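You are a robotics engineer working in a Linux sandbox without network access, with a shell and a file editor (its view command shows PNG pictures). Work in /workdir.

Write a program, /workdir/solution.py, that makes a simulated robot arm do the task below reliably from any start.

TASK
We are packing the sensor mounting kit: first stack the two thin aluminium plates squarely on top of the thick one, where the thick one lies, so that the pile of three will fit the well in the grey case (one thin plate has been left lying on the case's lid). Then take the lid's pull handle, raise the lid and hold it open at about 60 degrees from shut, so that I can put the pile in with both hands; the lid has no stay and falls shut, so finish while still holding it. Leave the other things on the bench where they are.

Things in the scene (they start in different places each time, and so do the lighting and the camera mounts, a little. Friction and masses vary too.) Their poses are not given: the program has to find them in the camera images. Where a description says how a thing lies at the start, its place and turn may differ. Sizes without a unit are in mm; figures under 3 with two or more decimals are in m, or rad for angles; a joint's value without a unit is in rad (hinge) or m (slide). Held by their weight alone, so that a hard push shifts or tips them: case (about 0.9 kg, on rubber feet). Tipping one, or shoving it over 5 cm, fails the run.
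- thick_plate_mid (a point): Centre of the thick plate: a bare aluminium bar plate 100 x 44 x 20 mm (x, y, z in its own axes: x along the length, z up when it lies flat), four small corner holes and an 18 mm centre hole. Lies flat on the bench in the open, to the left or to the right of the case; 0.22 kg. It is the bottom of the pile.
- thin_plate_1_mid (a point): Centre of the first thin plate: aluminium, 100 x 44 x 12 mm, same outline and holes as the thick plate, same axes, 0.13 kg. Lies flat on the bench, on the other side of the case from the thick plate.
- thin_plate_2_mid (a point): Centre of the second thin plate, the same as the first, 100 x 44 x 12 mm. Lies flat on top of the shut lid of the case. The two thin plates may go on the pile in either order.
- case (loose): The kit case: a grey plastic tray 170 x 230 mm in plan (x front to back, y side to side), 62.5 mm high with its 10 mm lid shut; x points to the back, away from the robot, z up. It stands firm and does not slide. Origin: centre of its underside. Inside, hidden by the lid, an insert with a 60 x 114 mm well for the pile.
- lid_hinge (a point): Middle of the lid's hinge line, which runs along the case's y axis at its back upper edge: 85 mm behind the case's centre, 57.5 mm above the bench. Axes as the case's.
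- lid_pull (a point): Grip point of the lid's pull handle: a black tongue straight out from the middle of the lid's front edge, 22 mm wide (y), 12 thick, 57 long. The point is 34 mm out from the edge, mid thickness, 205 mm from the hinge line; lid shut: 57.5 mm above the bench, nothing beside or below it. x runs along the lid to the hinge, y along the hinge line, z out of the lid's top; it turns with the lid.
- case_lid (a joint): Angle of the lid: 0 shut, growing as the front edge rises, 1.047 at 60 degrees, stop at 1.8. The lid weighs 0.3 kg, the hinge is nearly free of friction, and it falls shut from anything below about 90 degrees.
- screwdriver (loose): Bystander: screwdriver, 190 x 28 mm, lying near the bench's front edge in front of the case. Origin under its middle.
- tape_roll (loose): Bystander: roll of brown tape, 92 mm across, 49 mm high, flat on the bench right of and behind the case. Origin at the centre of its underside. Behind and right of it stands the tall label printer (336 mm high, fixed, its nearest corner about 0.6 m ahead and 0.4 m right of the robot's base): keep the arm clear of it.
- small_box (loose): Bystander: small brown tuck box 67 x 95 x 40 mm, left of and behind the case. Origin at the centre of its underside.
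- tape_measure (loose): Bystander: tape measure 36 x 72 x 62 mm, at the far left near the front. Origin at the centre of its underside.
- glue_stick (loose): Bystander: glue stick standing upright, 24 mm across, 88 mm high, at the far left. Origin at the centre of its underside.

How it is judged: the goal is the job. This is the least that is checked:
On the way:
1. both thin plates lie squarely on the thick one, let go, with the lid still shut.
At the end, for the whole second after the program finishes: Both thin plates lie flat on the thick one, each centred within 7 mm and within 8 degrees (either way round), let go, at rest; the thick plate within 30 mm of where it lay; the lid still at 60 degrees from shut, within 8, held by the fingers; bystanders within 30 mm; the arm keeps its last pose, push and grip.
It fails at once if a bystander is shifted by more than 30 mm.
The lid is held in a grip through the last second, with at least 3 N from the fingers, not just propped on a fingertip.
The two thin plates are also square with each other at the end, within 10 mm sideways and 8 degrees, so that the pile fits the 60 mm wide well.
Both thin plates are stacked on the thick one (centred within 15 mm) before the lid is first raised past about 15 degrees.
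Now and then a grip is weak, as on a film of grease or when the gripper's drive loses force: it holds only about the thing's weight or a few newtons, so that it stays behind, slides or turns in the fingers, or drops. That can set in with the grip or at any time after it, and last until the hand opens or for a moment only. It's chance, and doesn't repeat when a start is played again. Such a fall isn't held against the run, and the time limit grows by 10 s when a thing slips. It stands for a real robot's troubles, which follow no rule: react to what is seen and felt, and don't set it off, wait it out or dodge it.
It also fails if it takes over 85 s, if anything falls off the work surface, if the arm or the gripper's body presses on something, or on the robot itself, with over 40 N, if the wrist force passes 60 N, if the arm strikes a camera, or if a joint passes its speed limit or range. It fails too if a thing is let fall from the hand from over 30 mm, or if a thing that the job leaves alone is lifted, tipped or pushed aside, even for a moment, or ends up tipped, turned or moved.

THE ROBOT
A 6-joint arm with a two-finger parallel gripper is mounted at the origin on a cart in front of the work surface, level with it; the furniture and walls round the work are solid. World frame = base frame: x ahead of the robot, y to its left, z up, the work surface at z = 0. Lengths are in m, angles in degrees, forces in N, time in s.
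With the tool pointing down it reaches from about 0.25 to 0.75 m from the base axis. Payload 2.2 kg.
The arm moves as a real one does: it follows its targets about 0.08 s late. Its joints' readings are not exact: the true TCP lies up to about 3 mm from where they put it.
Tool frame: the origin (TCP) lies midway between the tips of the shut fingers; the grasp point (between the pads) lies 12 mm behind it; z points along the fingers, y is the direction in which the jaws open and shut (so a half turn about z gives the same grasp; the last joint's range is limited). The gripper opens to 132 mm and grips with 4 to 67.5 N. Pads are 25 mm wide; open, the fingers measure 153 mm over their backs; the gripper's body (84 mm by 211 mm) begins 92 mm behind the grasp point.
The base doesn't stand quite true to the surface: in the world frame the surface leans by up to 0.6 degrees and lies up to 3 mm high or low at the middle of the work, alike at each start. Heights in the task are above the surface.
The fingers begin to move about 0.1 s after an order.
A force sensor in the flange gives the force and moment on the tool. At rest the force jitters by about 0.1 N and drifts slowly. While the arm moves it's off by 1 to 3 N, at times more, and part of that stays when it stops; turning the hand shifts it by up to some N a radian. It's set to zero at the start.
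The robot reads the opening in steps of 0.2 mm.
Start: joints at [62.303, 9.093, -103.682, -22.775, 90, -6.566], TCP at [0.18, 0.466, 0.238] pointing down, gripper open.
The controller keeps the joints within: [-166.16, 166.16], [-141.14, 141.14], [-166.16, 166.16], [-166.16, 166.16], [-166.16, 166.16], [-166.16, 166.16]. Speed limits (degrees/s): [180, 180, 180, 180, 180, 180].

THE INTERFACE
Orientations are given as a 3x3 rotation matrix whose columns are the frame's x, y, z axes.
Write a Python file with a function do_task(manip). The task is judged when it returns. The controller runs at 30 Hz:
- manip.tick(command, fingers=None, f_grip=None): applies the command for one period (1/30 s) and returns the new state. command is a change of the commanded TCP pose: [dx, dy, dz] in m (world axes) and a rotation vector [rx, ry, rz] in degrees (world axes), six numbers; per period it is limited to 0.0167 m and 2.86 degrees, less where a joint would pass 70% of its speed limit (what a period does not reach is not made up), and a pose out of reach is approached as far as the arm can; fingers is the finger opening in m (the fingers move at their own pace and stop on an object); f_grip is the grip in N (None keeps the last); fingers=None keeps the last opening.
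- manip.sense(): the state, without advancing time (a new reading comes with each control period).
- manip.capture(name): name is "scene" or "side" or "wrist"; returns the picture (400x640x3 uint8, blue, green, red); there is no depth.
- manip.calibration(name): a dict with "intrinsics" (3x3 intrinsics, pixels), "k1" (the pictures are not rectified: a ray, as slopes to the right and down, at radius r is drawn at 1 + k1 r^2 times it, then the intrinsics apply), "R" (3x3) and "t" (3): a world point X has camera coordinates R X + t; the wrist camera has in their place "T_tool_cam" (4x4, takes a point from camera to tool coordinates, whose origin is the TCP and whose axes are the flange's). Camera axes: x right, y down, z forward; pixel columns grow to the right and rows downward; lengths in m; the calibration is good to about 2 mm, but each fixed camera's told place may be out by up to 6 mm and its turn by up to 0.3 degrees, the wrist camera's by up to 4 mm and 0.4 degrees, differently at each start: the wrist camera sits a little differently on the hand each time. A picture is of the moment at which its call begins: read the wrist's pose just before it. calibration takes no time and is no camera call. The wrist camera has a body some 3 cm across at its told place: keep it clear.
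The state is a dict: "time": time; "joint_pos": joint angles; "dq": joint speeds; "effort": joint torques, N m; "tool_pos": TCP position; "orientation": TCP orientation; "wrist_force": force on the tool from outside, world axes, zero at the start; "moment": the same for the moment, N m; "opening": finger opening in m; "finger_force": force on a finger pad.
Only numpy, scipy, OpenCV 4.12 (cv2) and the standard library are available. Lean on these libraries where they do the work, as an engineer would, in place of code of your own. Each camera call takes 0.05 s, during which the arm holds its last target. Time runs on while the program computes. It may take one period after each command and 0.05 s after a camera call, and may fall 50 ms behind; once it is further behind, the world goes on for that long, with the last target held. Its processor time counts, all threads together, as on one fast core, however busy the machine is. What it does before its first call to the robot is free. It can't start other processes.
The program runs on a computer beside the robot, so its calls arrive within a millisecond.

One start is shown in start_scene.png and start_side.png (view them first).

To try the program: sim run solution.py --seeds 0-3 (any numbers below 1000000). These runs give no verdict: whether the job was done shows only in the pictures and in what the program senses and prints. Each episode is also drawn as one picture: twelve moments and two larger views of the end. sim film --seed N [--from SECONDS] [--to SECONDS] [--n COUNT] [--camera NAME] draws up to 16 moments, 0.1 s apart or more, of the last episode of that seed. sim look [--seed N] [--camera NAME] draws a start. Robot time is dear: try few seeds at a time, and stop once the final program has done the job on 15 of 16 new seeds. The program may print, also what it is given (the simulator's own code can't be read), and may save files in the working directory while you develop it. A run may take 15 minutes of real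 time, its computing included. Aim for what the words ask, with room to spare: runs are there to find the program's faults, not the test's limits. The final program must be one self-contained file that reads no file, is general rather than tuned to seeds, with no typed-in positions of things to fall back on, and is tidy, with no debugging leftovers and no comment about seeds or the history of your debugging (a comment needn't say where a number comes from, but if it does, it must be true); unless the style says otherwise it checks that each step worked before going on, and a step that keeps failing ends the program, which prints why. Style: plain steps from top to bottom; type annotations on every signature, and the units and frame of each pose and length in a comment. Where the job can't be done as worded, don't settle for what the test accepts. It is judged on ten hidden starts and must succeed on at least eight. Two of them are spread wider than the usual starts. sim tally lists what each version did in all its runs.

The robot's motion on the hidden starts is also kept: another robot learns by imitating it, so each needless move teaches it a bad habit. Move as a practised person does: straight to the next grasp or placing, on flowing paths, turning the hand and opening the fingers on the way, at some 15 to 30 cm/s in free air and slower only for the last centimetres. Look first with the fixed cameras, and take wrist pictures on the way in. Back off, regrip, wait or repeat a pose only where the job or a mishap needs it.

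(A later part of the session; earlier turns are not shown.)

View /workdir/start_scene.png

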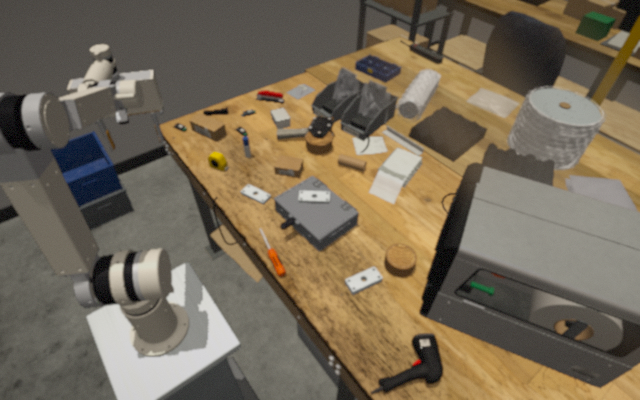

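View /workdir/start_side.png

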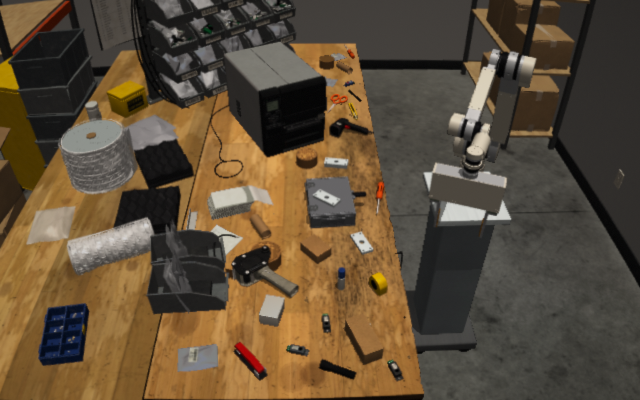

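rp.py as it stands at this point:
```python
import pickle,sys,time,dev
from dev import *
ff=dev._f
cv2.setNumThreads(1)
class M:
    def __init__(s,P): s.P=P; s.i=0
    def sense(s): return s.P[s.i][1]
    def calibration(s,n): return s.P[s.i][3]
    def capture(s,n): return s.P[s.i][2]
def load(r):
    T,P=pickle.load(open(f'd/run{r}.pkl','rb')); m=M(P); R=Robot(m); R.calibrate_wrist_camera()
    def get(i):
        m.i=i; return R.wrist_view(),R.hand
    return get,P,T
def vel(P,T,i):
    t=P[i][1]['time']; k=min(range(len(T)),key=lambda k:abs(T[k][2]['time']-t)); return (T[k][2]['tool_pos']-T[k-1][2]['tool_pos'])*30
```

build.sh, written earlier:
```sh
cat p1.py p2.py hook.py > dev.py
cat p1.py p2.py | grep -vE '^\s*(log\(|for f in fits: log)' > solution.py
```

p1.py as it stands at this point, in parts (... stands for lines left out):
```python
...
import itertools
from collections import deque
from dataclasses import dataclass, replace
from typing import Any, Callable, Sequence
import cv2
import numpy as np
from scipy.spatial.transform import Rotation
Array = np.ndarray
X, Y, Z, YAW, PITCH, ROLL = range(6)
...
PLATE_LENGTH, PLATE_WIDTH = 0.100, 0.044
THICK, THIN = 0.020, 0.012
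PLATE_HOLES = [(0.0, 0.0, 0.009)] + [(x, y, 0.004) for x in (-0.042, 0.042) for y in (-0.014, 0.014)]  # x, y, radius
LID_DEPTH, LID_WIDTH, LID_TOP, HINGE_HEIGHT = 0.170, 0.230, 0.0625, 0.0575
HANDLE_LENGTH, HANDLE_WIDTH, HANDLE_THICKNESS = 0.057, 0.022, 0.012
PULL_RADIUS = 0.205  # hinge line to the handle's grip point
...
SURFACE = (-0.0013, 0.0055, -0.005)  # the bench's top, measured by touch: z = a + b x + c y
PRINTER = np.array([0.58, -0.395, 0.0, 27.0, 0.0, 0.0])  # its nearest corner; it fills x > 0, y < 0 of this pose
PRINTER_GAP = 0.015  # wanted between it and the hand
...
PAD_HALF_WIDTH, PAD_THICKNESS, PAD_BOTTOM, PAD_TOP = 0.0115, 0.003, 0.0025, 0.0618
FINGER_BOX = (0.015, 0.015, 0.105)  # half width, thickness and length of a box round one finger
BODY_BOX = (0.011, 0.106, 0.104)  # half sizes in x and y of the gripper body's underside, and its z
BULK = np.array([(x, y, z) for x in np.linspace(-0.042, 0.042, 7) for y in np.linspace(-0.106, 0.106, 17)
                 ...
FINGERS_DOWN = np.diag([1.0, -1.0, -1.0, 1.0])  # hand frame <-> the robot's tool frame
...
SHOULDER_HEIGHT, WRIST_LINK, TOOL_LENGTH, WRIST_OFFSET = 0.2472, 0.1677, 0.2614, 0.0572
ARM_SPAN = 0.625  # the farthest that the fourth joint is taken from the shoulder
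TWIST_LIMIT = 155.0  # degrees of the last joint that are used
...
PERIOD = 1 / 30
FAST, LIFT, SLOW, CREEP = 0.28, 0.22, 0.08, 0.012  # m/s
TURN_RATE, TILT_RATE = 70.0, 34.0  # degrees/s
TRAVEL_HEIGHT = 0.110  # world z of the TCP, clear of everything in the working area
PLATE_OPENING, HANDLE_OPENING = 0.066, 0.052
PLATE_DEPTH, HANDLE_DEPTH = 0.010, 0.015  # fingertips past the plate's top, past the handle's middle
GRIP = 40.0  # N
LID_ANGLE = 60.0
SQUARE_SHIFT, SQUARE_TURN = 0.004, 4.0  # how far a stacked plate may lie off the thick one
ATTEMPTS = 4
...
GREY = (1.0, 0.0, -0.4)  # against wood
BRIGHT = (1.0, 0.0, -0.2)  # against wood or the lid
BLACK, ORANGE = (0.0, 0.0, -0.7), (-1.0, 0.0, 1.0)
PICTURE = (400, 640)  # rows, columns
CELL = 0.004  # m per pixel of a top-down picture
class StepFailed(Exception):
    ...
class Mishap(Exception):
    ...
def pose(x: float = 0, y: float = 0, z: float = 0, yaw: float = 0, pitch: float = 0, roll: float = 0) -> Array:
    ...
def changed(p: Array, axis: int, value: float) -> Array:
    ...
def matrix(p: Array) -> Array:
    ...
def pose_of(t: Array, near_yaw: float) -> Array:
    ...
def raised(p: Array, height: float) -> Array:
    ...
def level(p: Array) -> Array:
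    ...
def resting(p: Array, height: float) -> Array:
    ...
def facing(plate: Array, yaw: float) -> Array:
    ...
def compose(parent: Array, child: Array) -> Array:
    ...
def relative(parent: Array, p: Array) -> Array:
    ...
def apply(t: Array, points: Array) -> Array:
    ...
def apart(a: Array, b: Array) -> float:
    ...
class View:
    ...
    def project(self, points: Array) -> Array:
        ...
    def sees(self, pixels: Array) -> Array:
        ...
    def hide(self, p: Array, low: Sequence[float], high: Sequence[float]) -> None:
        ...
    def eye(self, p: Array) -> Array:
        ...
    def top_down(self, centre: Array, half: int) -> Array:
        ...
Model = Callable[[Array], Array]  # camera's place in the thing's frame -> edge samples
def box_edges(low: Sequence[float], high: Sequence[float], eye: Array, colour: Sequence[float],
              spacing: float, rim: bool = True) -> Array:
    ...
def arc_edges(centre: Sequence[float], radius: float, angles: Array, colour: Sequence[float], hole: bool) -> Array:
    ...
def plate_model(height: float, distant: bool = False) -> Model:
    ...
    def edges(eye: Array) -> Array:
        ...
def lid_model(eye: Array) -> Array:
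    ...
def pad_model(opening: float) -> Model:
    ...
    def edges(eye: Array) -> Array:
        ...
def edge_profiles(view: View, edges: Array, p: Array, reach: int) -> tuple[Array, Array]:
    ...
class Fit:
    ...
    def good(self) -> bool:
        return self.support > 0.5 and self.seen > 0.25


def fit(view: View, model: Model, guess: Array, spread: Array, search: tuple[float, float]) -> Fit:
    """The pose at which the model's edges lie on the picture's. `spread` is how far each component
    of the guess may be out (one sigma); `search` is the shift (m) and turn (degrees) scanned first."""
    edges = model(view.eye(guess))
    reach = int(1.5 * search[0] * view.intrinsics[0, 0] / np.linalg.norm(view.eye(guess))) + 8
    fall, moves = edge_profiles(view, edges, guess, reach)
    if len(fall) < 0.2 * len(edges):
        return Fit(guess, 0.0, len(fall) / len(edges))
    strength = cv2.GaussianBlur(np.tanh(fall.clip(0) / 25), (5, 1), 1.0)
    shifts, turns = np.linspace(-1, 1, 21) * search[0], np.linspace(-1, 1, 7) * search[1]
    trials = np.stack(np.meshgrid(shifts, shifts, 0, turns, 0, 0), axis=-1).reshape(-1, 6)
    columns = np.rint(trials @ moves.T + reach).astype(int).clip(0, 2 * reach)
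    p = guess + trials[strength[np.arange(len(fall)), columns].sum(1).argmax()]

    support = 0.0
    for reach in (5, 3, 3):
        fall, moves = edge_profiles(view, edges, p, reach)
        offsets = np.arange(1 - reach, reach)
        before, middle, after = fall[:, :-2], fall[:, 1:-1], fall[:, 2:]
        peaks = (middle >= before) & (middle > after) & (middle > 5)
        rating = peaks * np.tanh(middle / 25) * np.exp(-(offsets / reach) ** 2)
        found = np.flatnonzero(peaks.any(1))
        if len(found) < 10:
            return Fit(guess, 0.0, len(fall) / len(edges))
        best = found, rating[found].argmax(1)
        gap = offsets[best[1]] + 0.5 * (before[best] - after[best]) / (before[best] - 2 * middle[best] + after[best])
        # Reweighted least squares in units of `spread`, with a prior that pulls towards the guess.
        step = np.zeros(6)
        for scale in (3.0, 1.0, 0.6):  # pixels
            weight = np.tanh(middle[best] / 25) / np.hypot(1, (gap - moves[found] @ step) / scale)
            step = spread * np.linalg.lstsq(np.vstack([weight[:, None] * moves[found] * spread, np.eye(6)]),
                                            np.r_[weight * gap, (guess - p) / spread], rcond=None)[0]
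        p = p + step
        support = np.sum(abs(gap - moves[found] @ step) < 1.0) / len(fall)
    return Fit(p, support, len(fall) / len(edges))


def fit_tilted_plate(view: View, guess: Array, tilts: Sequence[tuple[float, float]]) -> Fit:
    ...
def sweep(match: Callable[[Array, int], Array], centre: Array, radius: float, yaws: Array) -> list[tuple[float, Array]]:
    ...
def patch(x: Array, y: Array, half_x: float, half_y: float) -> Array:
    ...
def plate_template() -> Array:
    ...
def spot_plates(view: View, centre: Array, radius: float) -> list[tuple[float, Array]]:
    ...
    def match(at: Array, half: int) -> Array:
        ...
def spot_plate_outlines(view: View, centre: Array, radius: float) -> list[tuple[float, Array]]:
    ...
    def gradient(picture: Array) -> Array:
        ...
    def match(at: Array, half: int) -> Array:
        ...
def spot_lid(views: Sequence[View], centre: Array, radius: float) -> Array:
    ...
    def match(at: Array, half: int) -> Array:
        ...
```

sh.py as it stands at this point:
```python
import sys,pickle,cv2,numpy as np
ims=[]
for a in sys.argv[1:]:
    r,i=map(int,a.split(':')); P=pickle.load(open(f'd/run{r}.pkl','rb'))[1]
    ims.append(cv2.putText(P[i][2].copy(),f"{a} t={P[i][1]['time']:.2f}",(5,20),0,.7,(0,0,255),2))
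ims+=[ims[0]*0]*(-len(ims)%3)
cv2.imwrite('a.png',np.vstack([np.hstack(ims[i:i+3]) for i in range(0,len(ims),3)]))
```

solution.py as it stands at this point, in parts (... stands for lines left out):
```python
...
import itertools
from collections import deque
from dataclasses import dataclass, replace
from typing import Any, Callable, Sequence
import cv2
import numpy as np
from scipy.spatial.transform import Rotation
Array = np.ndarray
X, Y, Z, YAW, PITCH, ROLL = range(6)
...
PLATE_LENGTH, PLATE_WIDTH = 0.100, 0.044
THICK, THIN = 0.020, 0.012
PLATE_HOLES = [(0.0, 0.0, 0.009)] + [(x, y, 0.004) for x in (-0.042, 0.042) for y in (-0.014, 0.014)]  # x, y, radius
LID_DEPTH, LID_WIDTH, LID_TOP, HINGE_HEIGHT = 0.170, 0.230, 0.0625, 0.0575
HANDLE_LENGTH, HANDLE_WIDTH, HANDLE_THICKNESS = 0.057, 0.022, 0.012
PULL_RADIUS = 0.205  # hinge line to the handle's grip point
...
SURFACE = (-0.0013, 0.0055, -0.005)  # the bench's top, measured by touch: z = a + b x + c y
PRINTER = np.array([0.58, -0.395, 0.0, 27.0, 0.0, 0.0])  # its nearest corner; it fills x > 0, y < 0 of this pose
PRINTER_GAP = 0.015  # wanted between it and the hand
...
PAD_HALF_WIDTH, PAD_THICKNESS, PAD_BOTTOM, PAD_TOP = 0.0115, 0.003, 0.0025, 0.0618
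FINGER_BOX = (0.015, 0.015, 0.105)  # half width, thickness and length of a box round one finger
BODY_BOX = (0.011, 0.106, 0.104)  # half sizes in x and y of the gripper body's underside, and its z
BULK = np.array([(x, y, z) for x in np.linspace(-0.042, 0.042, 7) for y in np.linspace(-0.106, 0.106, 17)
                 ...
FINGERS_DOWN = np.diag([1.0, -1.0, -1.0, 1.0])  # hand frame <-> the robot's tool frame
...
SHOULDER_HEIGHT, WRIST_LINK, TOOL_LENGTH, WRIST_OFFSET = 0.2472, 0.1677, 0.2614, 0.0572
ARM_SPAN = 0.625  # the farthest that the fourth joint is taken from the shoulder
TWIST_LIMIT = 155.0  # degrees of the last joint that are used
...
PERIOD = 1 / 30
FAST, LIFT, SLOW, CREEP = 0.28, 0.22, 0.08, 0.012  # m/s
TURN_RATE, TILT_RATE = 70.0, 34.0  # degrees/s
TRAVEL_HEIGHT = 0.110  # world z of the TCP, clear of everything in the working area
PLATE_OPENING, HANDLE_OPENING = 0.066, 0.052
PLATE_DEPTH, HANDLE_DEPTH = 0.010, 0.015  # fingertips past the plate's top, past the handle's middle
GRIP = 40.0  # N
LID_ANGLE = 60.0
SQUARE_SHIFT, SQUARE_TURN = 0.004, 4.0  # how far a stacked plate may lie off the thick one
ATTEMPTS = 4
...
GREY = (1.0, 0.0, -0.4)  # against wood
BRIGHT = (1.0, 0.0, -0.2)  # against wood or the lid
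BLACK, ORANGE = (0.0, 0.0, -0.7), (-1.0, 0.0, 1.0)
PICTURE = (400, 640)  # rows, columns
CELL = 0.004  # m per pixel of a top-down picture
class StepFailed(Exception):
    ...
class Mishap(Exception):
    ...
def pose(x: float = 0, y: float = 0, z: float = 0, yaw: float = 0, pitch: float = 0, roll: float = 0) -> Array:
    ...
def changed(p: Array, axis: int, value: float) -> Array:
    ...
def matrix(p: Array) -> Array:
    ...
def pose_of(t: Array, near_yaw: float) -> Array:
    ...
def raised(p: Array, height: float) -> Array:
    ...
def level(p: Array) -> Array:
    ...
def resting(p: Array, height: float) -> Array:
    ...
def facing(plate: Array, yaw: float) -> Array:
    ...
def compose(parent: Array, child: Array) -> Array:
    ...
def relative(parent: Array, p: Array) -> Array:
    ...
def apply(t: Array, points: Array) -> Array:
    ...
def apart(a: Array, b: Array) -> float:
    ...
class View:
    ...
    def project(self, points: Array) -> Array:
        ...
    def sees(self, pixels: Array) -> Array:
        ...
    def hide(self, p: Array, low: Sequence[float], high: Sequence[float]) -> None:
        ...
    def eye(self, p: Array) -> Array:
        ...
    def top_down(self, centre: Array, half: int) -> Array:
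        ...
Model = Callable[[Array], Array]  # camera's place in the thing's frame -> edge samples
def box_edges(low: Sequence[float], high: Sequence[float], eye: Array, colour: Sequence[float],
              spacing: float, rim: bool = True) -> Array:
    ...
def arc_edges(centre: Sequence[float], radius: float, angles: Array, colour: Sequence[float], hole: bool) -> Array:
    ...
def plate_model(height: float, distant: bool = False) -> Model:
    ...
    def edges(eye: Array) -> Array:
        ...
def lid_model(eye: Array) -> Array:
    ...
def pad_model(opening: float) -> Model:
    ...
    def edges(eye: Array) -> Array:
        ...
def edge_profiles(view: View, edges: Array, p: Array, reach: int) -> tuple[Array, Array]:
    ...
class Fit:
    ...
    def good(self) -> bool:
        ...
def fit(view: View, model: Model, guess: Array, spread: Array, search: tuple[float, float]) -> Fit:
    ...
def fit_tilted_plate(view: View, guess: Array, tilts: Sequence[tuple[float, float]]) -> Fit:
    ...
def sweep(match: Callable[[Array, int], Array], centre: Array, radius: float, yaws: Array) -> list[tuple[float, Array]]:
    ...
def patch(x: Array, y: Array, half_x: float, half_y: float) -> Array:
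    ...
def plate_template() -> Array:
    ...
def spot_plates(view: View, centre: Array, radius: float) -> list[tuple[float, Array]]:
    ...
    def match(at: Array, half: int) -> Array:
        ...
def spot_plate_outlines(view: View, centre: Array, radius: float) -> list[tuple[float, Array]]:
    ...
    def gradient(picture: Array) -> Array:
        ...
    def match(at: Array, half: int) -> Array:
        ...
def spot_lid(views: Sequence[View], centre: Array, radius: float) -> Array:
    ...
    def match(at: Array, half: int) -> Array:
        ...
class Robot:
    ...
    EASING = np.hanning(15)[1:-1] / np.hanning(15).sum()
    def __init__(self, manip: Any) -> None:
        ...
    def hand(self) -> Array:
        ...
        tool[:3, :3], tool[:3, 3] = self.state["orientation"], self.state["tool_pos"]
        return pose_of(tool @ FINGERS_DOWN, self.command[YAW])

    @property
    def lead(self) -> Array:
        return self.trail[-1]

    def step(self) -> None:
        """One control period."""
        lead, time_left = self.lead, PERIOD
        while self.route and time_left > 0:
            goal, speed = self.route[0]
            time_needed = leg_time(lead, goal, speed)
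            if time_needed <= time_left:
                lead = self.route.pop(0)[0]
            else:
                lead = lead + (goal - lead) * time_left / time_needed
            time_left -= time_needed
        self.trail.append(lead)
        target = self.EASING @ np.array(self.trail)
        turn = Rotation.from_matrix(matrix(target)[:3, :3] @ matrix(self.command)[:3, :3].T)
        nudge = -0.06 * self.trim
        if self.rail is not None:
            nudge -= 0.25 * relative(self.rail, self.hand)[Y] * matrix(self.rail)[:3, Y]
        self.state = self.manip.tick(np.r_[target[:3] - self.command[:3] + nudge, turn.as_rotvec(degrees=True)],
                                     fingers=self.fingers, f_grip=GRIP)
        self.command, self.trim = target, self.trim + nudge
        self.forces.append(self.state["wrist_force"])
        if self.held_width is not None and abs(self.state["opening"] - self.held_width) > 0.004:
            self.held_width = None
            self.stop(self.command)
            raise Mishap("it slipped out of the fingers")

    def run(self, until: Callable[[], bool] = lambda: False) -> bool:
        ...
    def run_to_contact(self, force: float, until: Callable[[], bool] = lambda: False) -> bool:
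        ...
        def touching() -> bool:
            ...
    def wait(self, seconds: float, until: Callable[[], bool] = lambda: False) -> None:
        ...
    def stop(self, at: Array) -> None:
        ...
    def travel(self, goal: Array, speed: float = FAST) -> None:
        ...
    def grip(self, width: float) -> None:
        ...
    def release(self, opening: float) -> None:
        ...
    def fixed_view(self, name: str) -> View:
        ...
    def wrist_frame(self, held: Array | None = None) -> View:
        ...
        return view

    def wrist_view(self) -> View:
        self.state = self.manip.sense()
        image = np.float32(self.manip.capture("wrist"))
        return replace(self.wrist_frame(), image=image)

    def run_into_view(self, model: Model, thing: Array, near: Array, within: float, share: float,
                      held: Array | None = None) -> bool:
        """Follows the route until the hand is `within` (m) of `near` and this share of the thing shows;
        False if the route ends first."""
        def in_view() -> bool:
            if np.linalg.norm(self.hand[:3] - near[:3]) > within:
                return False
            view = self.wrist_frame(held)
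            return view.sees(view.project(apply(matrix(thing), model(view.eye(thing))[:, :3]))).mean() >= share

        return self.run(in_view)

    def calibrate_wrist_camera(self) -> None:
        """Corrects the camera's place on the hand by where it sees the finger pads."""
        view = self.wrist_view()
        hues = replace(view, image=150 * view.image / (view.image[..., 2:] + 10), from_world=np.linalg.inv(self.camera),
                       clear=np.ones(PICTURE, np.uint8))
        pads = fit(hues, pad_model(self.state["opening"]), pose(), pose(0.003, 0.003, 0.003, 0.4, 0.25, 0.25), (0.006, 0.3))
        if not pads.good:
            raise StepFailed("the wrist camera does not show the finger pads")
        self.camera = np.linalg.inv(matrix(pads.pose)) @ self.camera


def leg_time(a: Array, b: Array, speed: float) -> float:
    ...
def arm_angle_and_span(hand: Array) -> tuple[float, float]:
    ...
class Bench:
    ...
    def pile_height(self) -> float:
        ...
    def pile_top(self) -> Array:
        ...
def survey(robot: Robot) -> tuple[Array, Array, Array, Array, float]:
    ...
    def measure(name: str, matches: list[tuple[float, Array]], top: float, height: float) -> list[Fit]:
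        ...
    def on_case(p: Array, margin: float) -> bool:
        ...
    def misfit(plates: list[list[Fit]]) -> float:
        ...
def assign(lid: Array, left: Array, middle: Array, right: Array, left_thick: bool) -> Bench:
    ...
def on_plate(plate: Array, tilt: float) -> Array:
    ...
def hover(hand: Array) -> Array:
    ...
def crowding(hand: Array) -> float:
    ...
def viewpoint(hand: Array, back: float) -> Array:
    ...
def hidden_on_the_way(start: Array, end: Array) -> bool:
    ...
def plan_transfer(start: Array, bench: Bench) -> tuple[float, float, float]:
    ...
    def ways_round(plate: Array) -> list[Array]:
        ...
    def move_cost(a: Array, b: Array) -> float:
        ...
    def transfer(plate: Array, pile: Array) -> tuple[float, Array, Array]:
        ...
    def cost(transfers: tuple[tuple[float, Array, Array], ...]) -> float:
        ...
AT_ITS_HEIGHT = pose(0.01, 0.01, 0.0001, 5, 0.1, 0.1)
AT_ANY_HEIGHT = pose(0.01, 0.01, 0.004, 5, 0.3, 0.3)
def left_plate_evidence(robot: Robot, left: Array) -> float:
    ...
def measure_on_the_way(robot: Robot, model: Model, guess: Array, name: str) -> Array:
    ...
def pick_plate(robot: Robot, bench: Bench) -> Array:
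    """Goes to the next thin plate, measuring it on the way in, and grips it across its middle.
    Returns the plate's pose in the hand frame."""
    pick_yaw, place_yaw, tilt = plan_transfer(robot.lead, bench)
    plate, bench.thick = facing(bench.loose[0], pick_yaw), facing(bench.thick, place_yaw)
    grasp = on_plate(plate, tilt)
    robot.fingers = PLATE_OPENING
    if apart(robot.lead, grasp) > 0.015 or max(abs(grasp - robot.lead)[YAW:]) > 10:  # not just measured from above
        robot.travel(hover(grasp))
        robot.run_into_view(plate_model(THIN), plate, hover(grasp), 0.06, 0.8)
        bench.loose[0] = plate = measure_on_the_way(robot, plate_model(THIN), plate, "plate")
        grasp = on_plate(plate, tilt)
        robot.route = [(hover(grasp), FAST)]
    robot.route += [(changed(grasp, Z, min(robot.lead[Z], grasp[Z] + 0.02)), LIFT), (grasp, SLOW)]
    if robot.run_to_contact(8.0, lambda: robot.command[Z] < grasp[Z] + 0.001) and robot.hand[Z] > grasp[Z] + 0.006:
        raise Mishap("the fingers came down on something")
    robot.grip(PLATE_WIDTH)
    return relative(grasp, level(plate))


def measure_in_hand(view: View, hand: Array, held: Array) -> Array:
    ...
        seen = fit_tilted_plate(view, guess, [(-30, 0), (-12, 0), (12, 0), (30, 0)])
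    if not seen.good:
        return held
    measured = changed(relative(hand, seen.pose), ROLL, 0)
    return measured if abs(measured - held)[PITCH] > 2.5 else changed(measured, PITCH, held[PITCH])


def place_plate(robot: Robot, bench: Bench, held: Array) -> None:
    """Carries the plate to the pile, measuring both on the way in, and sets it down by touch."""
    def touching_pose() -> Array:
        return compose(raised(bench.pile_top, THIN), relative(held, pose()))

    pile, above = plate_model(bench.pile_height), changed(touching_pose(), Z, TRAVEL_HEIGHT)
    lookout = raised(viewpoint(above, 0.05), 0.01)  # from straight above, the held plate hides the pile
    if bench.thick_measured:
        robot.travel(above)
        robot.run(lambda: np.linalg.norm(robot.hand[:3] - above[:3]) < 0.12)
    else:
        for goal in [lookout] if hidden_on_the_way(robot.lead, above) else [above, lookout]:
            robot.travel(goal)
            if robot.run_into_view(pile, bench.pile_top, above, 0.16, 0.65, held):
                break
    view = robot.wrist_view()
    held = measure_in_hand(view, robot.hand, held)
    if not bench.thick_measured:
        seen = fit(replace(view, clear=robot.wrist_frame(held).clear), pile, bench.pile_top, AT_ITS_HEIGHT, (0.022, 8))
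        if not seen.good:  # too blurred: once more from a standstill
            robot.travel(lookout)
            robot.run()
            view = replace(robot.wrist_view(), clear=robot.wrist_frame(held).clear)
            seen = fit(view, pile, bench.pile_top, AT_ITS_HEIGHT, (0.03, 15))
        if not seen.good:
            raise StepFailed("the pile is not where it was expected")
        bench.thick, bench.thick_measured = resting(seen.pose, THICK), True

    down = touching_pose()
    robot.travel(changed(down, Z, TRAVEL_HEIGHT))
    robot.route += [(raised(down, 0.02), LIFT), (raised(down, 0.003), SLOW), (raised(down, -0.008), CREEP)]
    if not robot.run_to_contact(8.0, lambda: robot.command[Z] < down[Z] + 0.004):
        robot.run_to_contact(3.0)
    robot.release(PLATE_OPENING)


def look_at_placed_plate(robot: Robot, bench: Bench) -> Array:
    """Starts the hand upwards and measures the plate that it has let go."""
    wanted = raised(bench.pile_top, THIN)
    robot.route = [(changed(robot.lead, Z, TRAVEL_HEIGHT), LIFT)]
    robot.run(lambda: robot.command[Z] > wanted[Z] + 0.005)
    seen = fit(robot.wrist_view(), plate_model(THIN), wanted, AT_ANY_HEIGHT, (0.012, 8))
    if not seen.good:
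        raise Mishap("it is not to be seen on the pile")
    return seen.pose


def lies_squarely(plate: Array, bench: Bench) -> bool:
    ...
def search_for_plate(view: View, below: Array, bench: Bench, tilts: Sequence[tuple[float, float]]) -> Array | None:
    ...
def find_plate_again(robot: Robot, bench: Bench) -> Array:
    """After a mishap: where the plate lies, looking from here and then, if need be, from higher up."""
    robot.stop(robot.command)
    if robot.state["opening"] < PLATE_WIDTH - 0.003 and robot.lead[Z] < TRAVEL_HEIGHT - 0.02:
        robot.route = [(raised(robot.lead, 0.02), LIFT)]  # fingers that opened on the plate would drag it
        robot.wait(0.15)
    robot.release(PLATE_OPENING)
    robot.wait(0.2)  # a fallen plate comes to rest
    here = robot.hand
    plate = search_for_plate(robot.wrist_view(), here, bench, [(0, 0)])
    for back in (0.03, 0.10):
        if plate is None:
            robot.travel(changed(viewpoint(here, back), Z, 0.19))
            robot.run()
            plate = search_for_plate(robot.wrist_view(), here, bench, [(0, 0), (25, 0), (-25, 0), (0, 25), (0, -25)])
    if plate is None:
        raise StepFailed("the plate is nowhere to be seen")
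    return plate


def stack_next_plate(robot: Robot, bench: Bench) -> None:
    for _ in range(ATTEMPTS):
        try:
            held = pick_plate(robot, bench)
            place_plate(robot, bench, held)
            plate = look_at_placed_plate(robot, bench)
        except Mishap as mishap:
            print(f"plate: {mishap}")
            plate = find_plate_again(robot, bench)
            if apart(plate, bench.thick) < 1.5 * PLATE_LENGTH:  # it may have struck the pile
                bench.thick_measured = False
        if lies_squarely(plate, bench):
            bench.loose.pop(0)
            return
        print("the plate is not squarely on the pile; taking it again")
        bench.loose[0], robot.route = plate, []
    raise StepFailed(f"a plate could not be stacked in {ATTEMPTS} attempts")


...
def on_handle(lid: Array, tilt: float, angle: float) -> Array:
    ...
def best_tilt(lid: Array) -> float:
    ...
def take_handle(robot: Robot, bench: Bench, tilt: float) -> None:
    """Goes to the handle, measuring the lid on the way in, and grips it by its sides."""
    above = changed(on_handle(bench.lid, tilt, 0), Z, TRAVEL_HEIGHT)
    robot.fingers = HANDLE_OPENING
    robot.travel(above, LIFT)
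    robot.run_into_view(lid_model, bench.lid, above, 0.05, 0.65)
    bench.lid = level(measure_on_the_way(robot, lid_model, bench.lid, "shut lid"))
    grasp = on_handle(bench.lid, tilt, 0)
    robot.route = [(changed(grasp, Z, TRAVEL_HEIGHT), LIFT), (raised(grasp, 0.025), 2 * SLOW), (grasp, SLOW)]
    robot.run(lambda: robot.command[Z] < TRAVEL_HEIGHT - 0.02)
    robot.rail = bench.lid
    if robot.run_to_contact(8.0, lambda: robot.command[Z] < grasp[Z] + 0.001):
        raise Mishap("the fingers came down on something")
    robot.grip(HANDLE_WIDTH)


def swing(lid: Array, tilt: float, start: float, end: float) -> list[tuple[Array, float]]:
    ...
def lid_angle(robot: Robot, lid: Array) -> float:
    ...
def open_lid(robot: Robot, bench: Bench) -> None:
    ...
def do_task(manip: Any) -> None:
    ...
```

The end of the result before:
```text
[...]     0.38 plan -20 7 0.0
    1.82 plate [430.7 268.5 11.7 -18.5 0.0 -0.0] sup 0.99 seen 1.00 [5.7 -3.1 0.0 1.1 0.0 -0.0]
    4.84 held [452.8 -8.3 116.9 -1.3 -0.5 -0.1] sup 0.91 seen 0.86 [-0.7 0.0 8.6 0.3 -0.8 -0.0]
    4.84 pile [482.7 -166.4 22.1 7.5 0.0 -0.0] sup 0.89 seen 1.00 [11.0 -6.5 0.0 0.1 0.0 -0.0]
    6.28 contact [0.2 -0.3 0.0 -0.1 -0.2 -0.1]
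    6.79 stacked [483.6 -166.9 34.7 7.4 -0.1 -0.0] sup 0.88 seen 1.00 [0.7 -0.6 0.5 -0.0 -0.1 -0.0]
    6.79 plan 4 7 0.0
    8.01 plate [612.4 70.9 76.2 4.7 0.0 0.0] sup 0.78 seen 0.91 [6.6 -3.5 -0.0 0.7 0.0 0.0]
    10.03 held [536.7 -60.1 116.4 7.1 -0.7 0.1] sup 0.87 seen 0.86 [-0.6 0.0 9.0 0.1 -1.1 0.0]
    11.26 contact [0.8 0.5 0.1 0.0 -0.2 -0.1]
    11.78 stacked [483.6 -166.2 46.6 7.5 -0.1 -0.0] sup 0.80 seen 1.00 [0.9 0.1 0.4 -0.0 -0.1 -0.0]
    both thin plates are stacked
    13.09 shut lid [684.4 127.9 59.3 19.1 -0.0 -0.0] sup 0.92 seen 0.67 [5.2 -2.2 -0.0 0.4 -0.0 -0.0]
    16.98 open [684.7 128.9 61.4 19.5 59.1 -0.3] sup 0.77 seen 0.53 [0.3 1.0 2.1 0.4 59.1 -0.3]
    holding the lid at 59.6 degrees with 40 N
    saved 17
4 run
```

```bash
cd /workdir; python3 - <<'E'
from rp import *
ims=[]
for r in (15,16,17,18,19,20):
    get,P,T=load(r)
    idx=[i for i in range(3,len(P)) if P[i][1]['opening']>.06 and P[i][1]['tool_pos'][2]<.06]
    for i in idx[:2]: ims.append(cv2.putText(cv2.resize(P[i][2][120:350,250:400],None,fx=2,fy=2,interpolation=cv2.INTER_CUBIC),f'{r}:{i}',(3,20),0,.7,(0,0,255),2))
cv2.imwrite('a.png',np.vstack([np.hstack(ims[:6]),np.hstack(ims[6:12])]))
E
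ls -t pics | head -5; sim film --seed 25 --from 10 --to 24 --n 12 --camera scene
```

View /workdir/a.png

```text
film_50_27.png
film_50_26.png
film_50_25.png
film_50_24.png
film_46_15.png
picture: /workdir/pics/part_1_25.png
```

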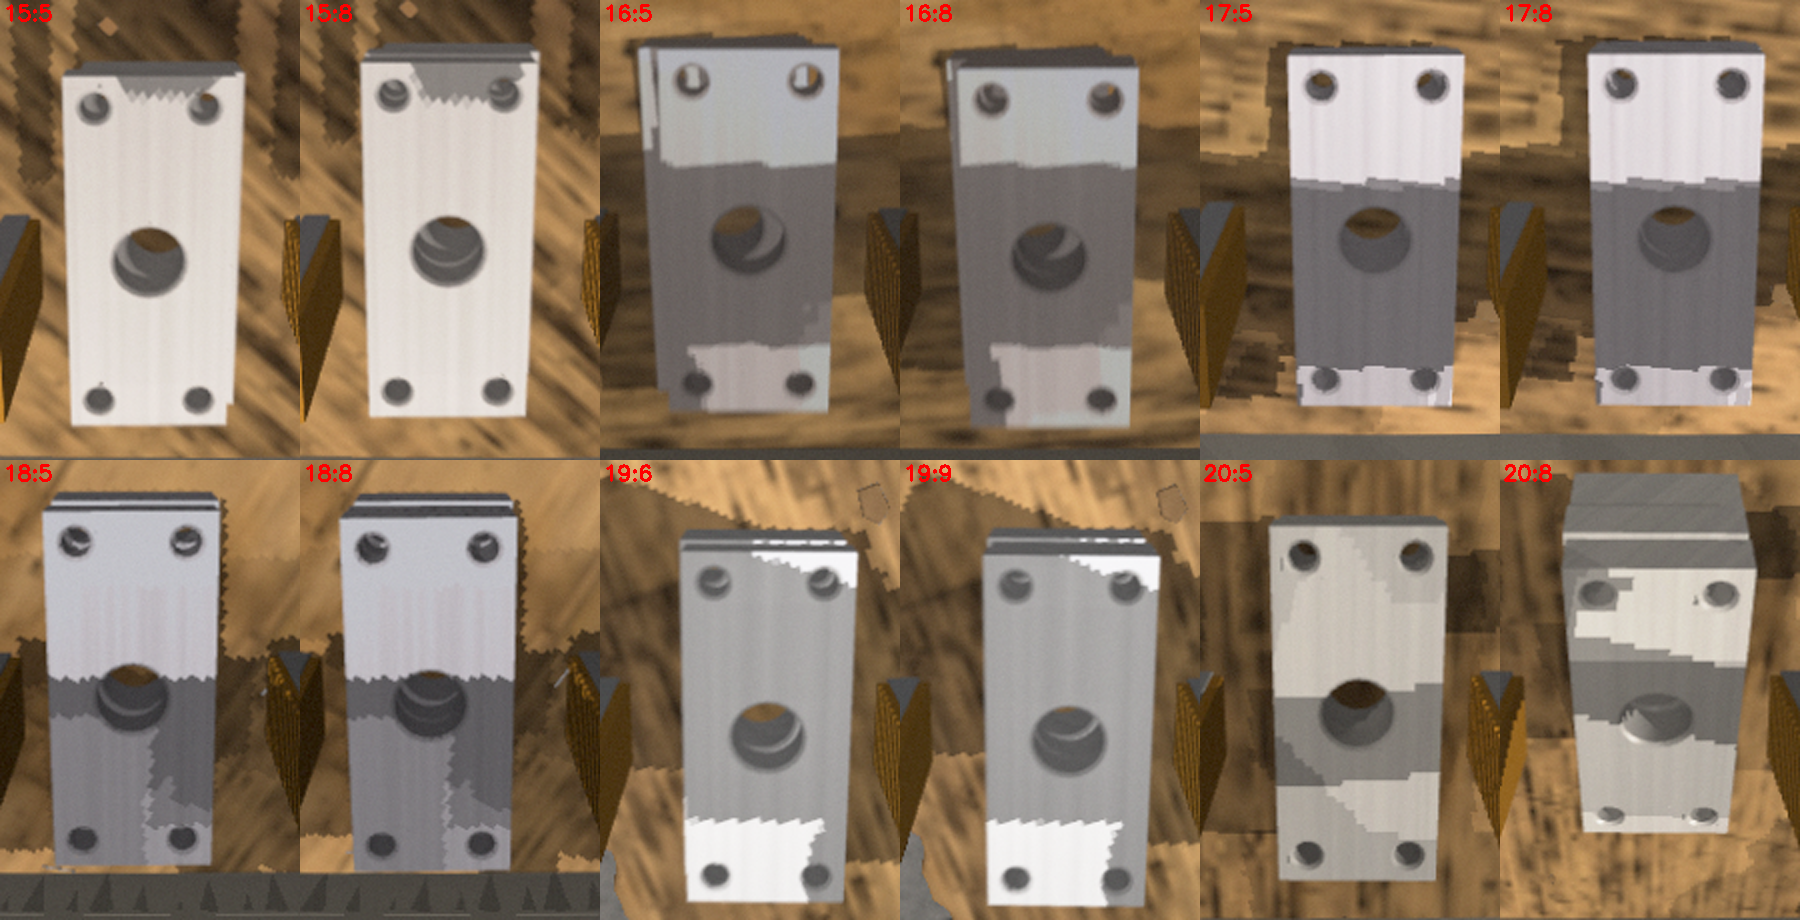

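```bash
cd /workdir; python3 - <<'E'
s=open('p2.py').read()
a=s.index("def place_plate"); b=s.index("    down = touching_pose()")
s=s[:a]+'''def place_plate(robot: Robot, bench: Bench, held: Array) -> None:
    """Carries the plate to the pile, measuring both on the way in, and sets it down by touch."""
    def touching_pose() -> Array:
        return compose(raised(bench.pile_top, THIN), relative(held, pose()))

    def fit_pile(view: View) -> Fit:
        past_plate = replace(view, clear=robot.wrist_frame(held).clear)
        seen = fit(past_plate, plate_model(bench.pile_height), bench.pile_top, AT_ITS_HEIGHT, (0.024, 9))
        log("pile", seen, seen.pose - bench.pile_top)
        return seen

    above = changed(touching_pose(), Z, TRAVEL_HEIGHT)
    robot.travel(above)
    if bench.thick_measured:
        robot.run(lambda: robot.is_near(above, 0.12))
        view = robot.wrist_view()
    else:
        pile = Fit(bench.pile_top, 0.0, 0.0)
        if not hidden_on_the_way(robot.lead, above):
            robot.run(lambda: robot.is_near(above, 0.16))
            view = robot.wrist_view()
            pile = fit_pile(view)
        if pile.support < 0.8 or pile.seen < 0.45:  # blurred or hidden: look while slowing down, from a little behind
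            lookout = raised(viewpoint(above, 0.035), 0.01)
            robot.travel(lookout)
            robot.run(lambda: robot.is_near(lookout, 0.01))
            view = robot.wrist_view()
            pile = fit_pile(view)
        if not pile.good:
            raise StepFailed("the pile is not where it was expected")
        bench.thick, bench.thick_measured = resting(pile.pose, THICK), True
    held = measure_in_hand(view, robot.hand, held)

'''+s[b:]
a=s.index("    def run_into_view"); b=s.index("    def calibrate_wrist_camera")
s=s[:a]+'''    def run_into_view(self, model: Model, thing: Array, goal: Array, share: float) -> None:
        """Follows the route until the hand nears the pose `goal` and this share of the thing shows."""
        def in_view() -> bool:
            view = self.wrist_frame()
            return view.sees(view.project(apply(matrix(thing), model(view.eye(thing))[:, :3]))).mean() >= share

        self.run(lambda: self.is_near(goal, 0.055) and in_view())

'''+s[b:]
s=s.replace("hover(grasp), 0.06, 0.8)","hover(grasp), 0.8)").replace("above, 0.05, 0.65)","above, 0.65)")
s=s.replace('''    def step(self)''','''    def is_near(self, p: Array, distance: float) -> bool:
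        return bool(np.linalg.norm(self.hand[:3] - p[:3]) < distance)

    def step(self)''')
s=s.replace('''    """Starts the hand upwards and measures the plate that it has let go."""
    wanted = raised(bench.pile_top, THIN)
    robot.route = [(changed(robot.lead, Z, TRAVEL_HEIGHT), LIFT)]
    robot.run(lambda: robot.command[Z] > wanted[Z] + 0.005)
''','''    """The pose of the plate that the fingers are letting go."""
    wanted = raised(bench.pile_top, THIN)
''')
s=s.replace("bench.loose[0], robot.route = plate, []","bench.loose[0] = plate")
s=s.replace("        robot.wait(0.15)\n","        robot.wait(0.15)\n")
open('p2.py','w').write(s)
s=open('p1.py').read()
s=s.replace("self.seen > 0.25","self.seen > 0.2").replace("if len(fall) < 0.2 * len(edges)","if len(fall) < 0.15 * len(edges)")
open('p1.py','w').write(s)
E
sh build.sh; sim run dev.py --seeds 15,26,2,11 | grep -v picture
cat > piles.py <<'E'
import sys,pickle,cv2,numpy as np
ims=[]
for r in range(int(sys.argv[1]),int(sys.argv[2])+1):
    P=pickle.load(open(f'd/run{r}.pkl','rb'))[1]
    idx=[i for i in range(3,len(P)) if P[i][1]['opening']>.05 and .015<P[i][1]['tool_pos'][2]<.045]
    for i in idx[-2:]: ims.append(cv2.putText(cv2.resize(P[i][2][120:350,260:390],None,fx=1.8,fy=1.8,interpolation=cv2.INTER_CUBIC),f'{r}:{i}',(3,20),0,.7,(0,0,255),2))
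ims+=[ims[0]*0]*(-len(ims)%8)
cv2.imwrite('a.png',np.vstack([np.hstack(ims[i:i+8]) for i in range(0,len(ims),8)]))
E
python3 piles.py 21 24
```

View /workdir/a.png

View /workdir/pics/part_1_25.png

```text
seed 15: ran (20.38 s, 0.28 s of it while the program computed)
  peaks (forces smoothed over 0.04 s; joint_speed as a share of its limit): {'wrist_N': 6.02, 'joint_speed': 0.54}
  printed:
    0.43 survey [678.3 184.8 59.0 13.4 0.0 0.0] [436.7 244.9 12.0 103.0 0.0 0.0] [601.9 105.1 74.5 39.4 0.0 -0.0] [541.2 -248.6 20.0 -3.3 -0.0 -0.0] -1.1325844620863528
    0.43 plan 103 -3 0.0
    1.88 plate [442.5 241.0 11.9 103.4 -0.0 -0.0] sup 0.68 seen 0.86 [5.9 -3.9 0.0 0.5 -0.0 -0.0]
    5.13 pile [548.2 -249.6 22.9 -3.0 0.0 -0.0] sup 0.61 seen 1.00 [7.0 -1.1 0.0 0.3 0.0 -0.0]
    5.75 pile [547.5 -250.8 22.9 -2.2 -0.0 0.0] sup 0.60 seen 0.50 [6.3 -2.2 0.0 1.1 -0.0 0.0]
    5.75 held [509.0 -237.2 128.2 -1.3 0.4 0.1] sup 0.77 seen 0.86 [2.2 -0.0 9.0 0.0 0.5 0.0]
    7.02 contact [0.7 -0.1 0.5 -0.0 -0.2 -0.0]
    7.27 stacked [548.4 -250.8 35.2 -2.2 -0.0 0.0] sup 0.78 seen 1.00 [0.9 0.0 0.2 -0.0 -0.0 0.0]
    7.27 plan 39 -2 0.0
    9.08 plate [604.7 109.6 76.0 40.4 0.0 0.0] sup 0.51 seen 0.91 [2.7 4.5 0.0 1.0 0.0 0.0]
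    11.43 held [561.0 -132.8 118.3 12.1 -0.2 0.2] sup 0.91 seen 0.77 [-3.5 0.0 9.0 0.3 -0.3 0.0]
    12.70 contact [1.0 0.3 -0.0 0.0 -0.3 -0.1]
    12.95 stacked [548.7 -250.7 46.8 -2.1 -0.1 0.0] sup 0.79 seen 0.91 [1.2 0.1 -0.2 0.0 -0.1 0.0]
    both thin plates are stacked
    15.20 shut lid [680.2 190.1 59.0 14.1 -0.0 -0.0] sup 0.73 seen 0.76 [1.9 5.4 0.0 0.6 -0.0 -0.0]
    19.05 open [678.3 190.1 60.7 14.2 59.7 0.0] sup 0.83 seen 0.54 [-1.8 -0.0 1.7 0.1 59.7 0.0]
    holding the lid at 59.5 degrees with 40 N
    saved 24
seed 26: ran (19.62 s, 0.18 s of it while the program computed)
  peaks (forces smoothed over 0.04 s; joint_speed as a share of its limit): {'wrist_N': 11.34, 'joint_speed': 0.46}
  printed:
    0.33 survey [673.7 49.0 59.7 25.9 0.0 0.0] [461.1 390.5 12.0 35.4 -0.0 0.0] [557.1 -14.4 74.5 118.7 -0.0 0.0] [402.3 -246.1 20.0 70.9 -0.0 -0.0] -0.8418065981851846
    0.33 plan 35 71 0.0
    1.62 plate [465.3 388.7 11.3 36.0 0.0 -0.0] sup 0.49 seen 1.00 [4.2 -1.8 0.0 0.6 0.0 -0.0]
    1.93 plate [463.6 387.3 11.3 35.2 0.0 -0.0] sup 0.88 seen 1.00 [2.5 -3.2 0.0 -0.2 0.0 -0.0]
    6.35 pile [403.0 -254.3 22.1 70.9 0.0 -0.0] sup 0.94 seen 0.45 [0.7 -8.3 0.0 0.0 0.0 -0.0]
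    6.35 held [388.9 -273.3 129.9 70.5 0.2 -0.0] sup 0.76 seen 0.86 [-1.4 0.1 9.2 0.1 0.2 0.0]
    7.58 contact [0.6 -0.2 0.4 -0.0 -0.1 -0.1]
    7.83 stacked [403.9 -254.0 35.8 70.7 -0.0 -0.0] sup 0.78 seen 1.00 [0.6 -0.7 1.6 -0.2 -0.0 -0.0]
    7.83 plan 119 71 0.0
    9.38 plate [563.0 -15.2 76.3 120.8 -0.0 -0.0] sup 0.75 seen 0.90 [5.9 -0.8 0.0 2.1 -0.0 -0.0]
    11.47 held [466.1 -158.6 117.1 91.2 0.2 0.4] sup 0.86 seen 0.86 [-2.8 0.1 9.4 0.1 0.6 0.0]
    12.63 contact [0.7 0.4 0.7 0.1 -0.0 -0.1]
    12.88 stacked [404.1 -254.1 47.0 70.9 -0.0 -0.0] sup 0.80 seen 1.00 [0.6 -0.9 0.8 0.0 -0.0 -0.0]
    both thin plates are stacked
    14.40 shut lid [679.0 46.3 59.7 25.8 0.0 0.0] sup 0.77 seen 0.68 [5.3 -2.7 0.0 -0.1 0.0 0.0]
    18.28 open [676.8 45.7 61.2 26.1 59.6 -0.0] sup 0.94 seen 0.50 [-2.2 -0.6 1.5 0.3 59.6 -0.0]
    holding the lid at 59.3 degrees with 40 N
    saved 23
seed 2: ran (21.11 s, 0.46 s of it while the program computed)
  peaks (forces smoothed over 0.04 s; joint_speed as a share of its limit): {'wrist_N': 6.63, 'joint_speed': 0.54}
  printed:
    0.43 survey [699.1 57.4 59.8 -7.0 0.0 0.0] [400.9 248.5 20.0 -5.1 -0.0 0.0] [597.3 92.6 74.5 165.2 0.0 -0.0] [496.0 -306.5 12.0 -3.1 -0.0 -0.0] 1.237645042175762
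    0.43 plan -15 -5 0.0
    2.67 plate [593.7 80.6 76.0 -15.8 0.0 -0.0] sup 0.76 seen 0.94 [-3.7 -12.0 0.0 -1.0 0.0 -0.0]
    5.22 pile [396.3 238.9 19.7 -5.1 0.0 -0.0] sup 0.98 seen 0.46 [-4.7 -9.5 0.0 0.0 0.0 -0.0]
    5.29 held [369.3 245.6 127.0 -5.5 0.2 -0.3] sup 0.78 seen 0.84 [-1.9 0.2 9.0 0.2 -0.1 -0.0]
    6.56 contact [0.8 0.9 0.5 0.0 -0.2 0.0]
    6.81 stacked [397.6 239.8 32.5 -5.1 -0.2 -0.0] sup 0.74 seen 1.00 [1.2 1.0 0.8 -0.1 -0.2 -0.0]
    6.81 plan -3 -5 0.0
    9.32 plate [491.6 -323.9 15.0 -2.7 0.0 -0.0] sup 0.75 seen 0.87 [-4.5 -17.4 0.0 0.4 0.0 -0.0]
    12.97 held [411.0 127.8 118.2 -5.0 -0.1 -0.0] sup 0.89 seen 0.85 [-1.1 0.2 8.9 -0.0 -0.3 -0.1]
    14.14 contact [0.8 0.2 0.7 -0.0 -0.2 0.0]
    14.44 stacked [397.4 239.4 44.2 -5.1 -0.1 -0.0] sup 0.79 seen 1.00 [1.0 0.6 0.5 0.0 -0.1 -0.0]
    both thin plates are stacked
    15.89 shut lid [696.4 46.3 59.8 -6.9 -0.0 -0.0] sup 0.92 seen 0.61 [-2.7 -11.1 0.0 0.0 -0.0 -0.0]
    19.77 open [693.8 46.4 60.8 -7.1 59.5 0.1] sup 0.81 seen 0.54 [-2.6 0.1 1.0 -0.1 59.5 0.1]
    holding the lid at 59.0 degrees with 40 N
    saved 21
seed 11: ran (21.83 s, 0.23 s of it while the program computed)
  peaks (forces smoothed over 0.04 s; joint_speed as a share of its limit): {'wrist_N': 6.74, 'joint_speed': 0.43}
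  printed:
    0.38 survey [646.7 10.6 59.7 -26.2 0.0 0.0] [583.6 343.7 12.0 124.0 0.0 -0.0] [539.5 73.6 74.5 80.7 0.0 -0.0] [452.9 -332.6 20.0 44.7 -0.0 -0.0] -1.116709160247183
    0.38 plan -56 -135 0.0
    2.30 plate [588.0 346.6 12.2 -55.7 0.0 0.0] sup 0.57 seen 1.00 [4.4 2.9 0.0 0.3 0.0 0.0]
    6.22 pile [453.7 -332.8 22.9 -134.8 0.0 0.0] sup 0.43 seen 0.51 [0.7 -0.2 0.0 0.4 0.0 0.0]
    6.73 pile [453.1 -331.5 22.9 -135.3 -0.0 0.0] sup 0.92 seen 0.49 [0.2 1.1 0.0 -0.1 -0.0 0.0]
    6.73 held [476.3 -297.5 128.7 -133.6 -0.4 0.1] sup 0.73 seen 0.85 [-2.1 0.1 9.0 0.2 -0.2 0.0]
    7.97 contact [0.1 -0.9 0.9 -0.1 -0.1 0.1]
    8.22 stacked [453.0 -332.5 37.0 -135.6 -0.4 -0.0] sup 0.59 seen 1.00 [0.9 0.6 2.2 -0.3 -0.4 -0.0]
    8.22 plan -99 -135 0.0
    10.23 plate [538.6 81.8 75.8 -98.8 -0.0 -0.0] sup 0.78 seen 0.74 [-0.9 8.2 0.0 0.6 -0.0 -0.0]
    12.82 held [472.7 -223.5 119.8 -125.8 0.3 -0.0] sup 0.88 seen 0.86 [4.9 0.1 9.3 -0.2 0.4 0.0]
    13.98 contact [0.7 0.2 0.5 0.0 -0.2 0.1]
    14.23 stacked [453.9 -331.6 47.8 -135.3 -0.0 0.0] sup 0.75 seen 1.00 [-0.5 0.7 1.0 0.0 -0.0 0.0]
    both thin plates are stacked
    16.62 shut lid [646.7 21.4 59.7 -25.3 0.0 0.0] sup 0.74 seen 0.72 [0.0 10.8 0.0 0.9 0.0 0.0]
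    20.50 open [646.4 21.8 60.2 -25.0 58.7 0.5] sup 0.69 seen 0.51 [-0.4 0.4 0.5 0.3 58.7 0.5]
    holding the lid at 58.6 degrees with 40 N
    saved 22
4 run
```

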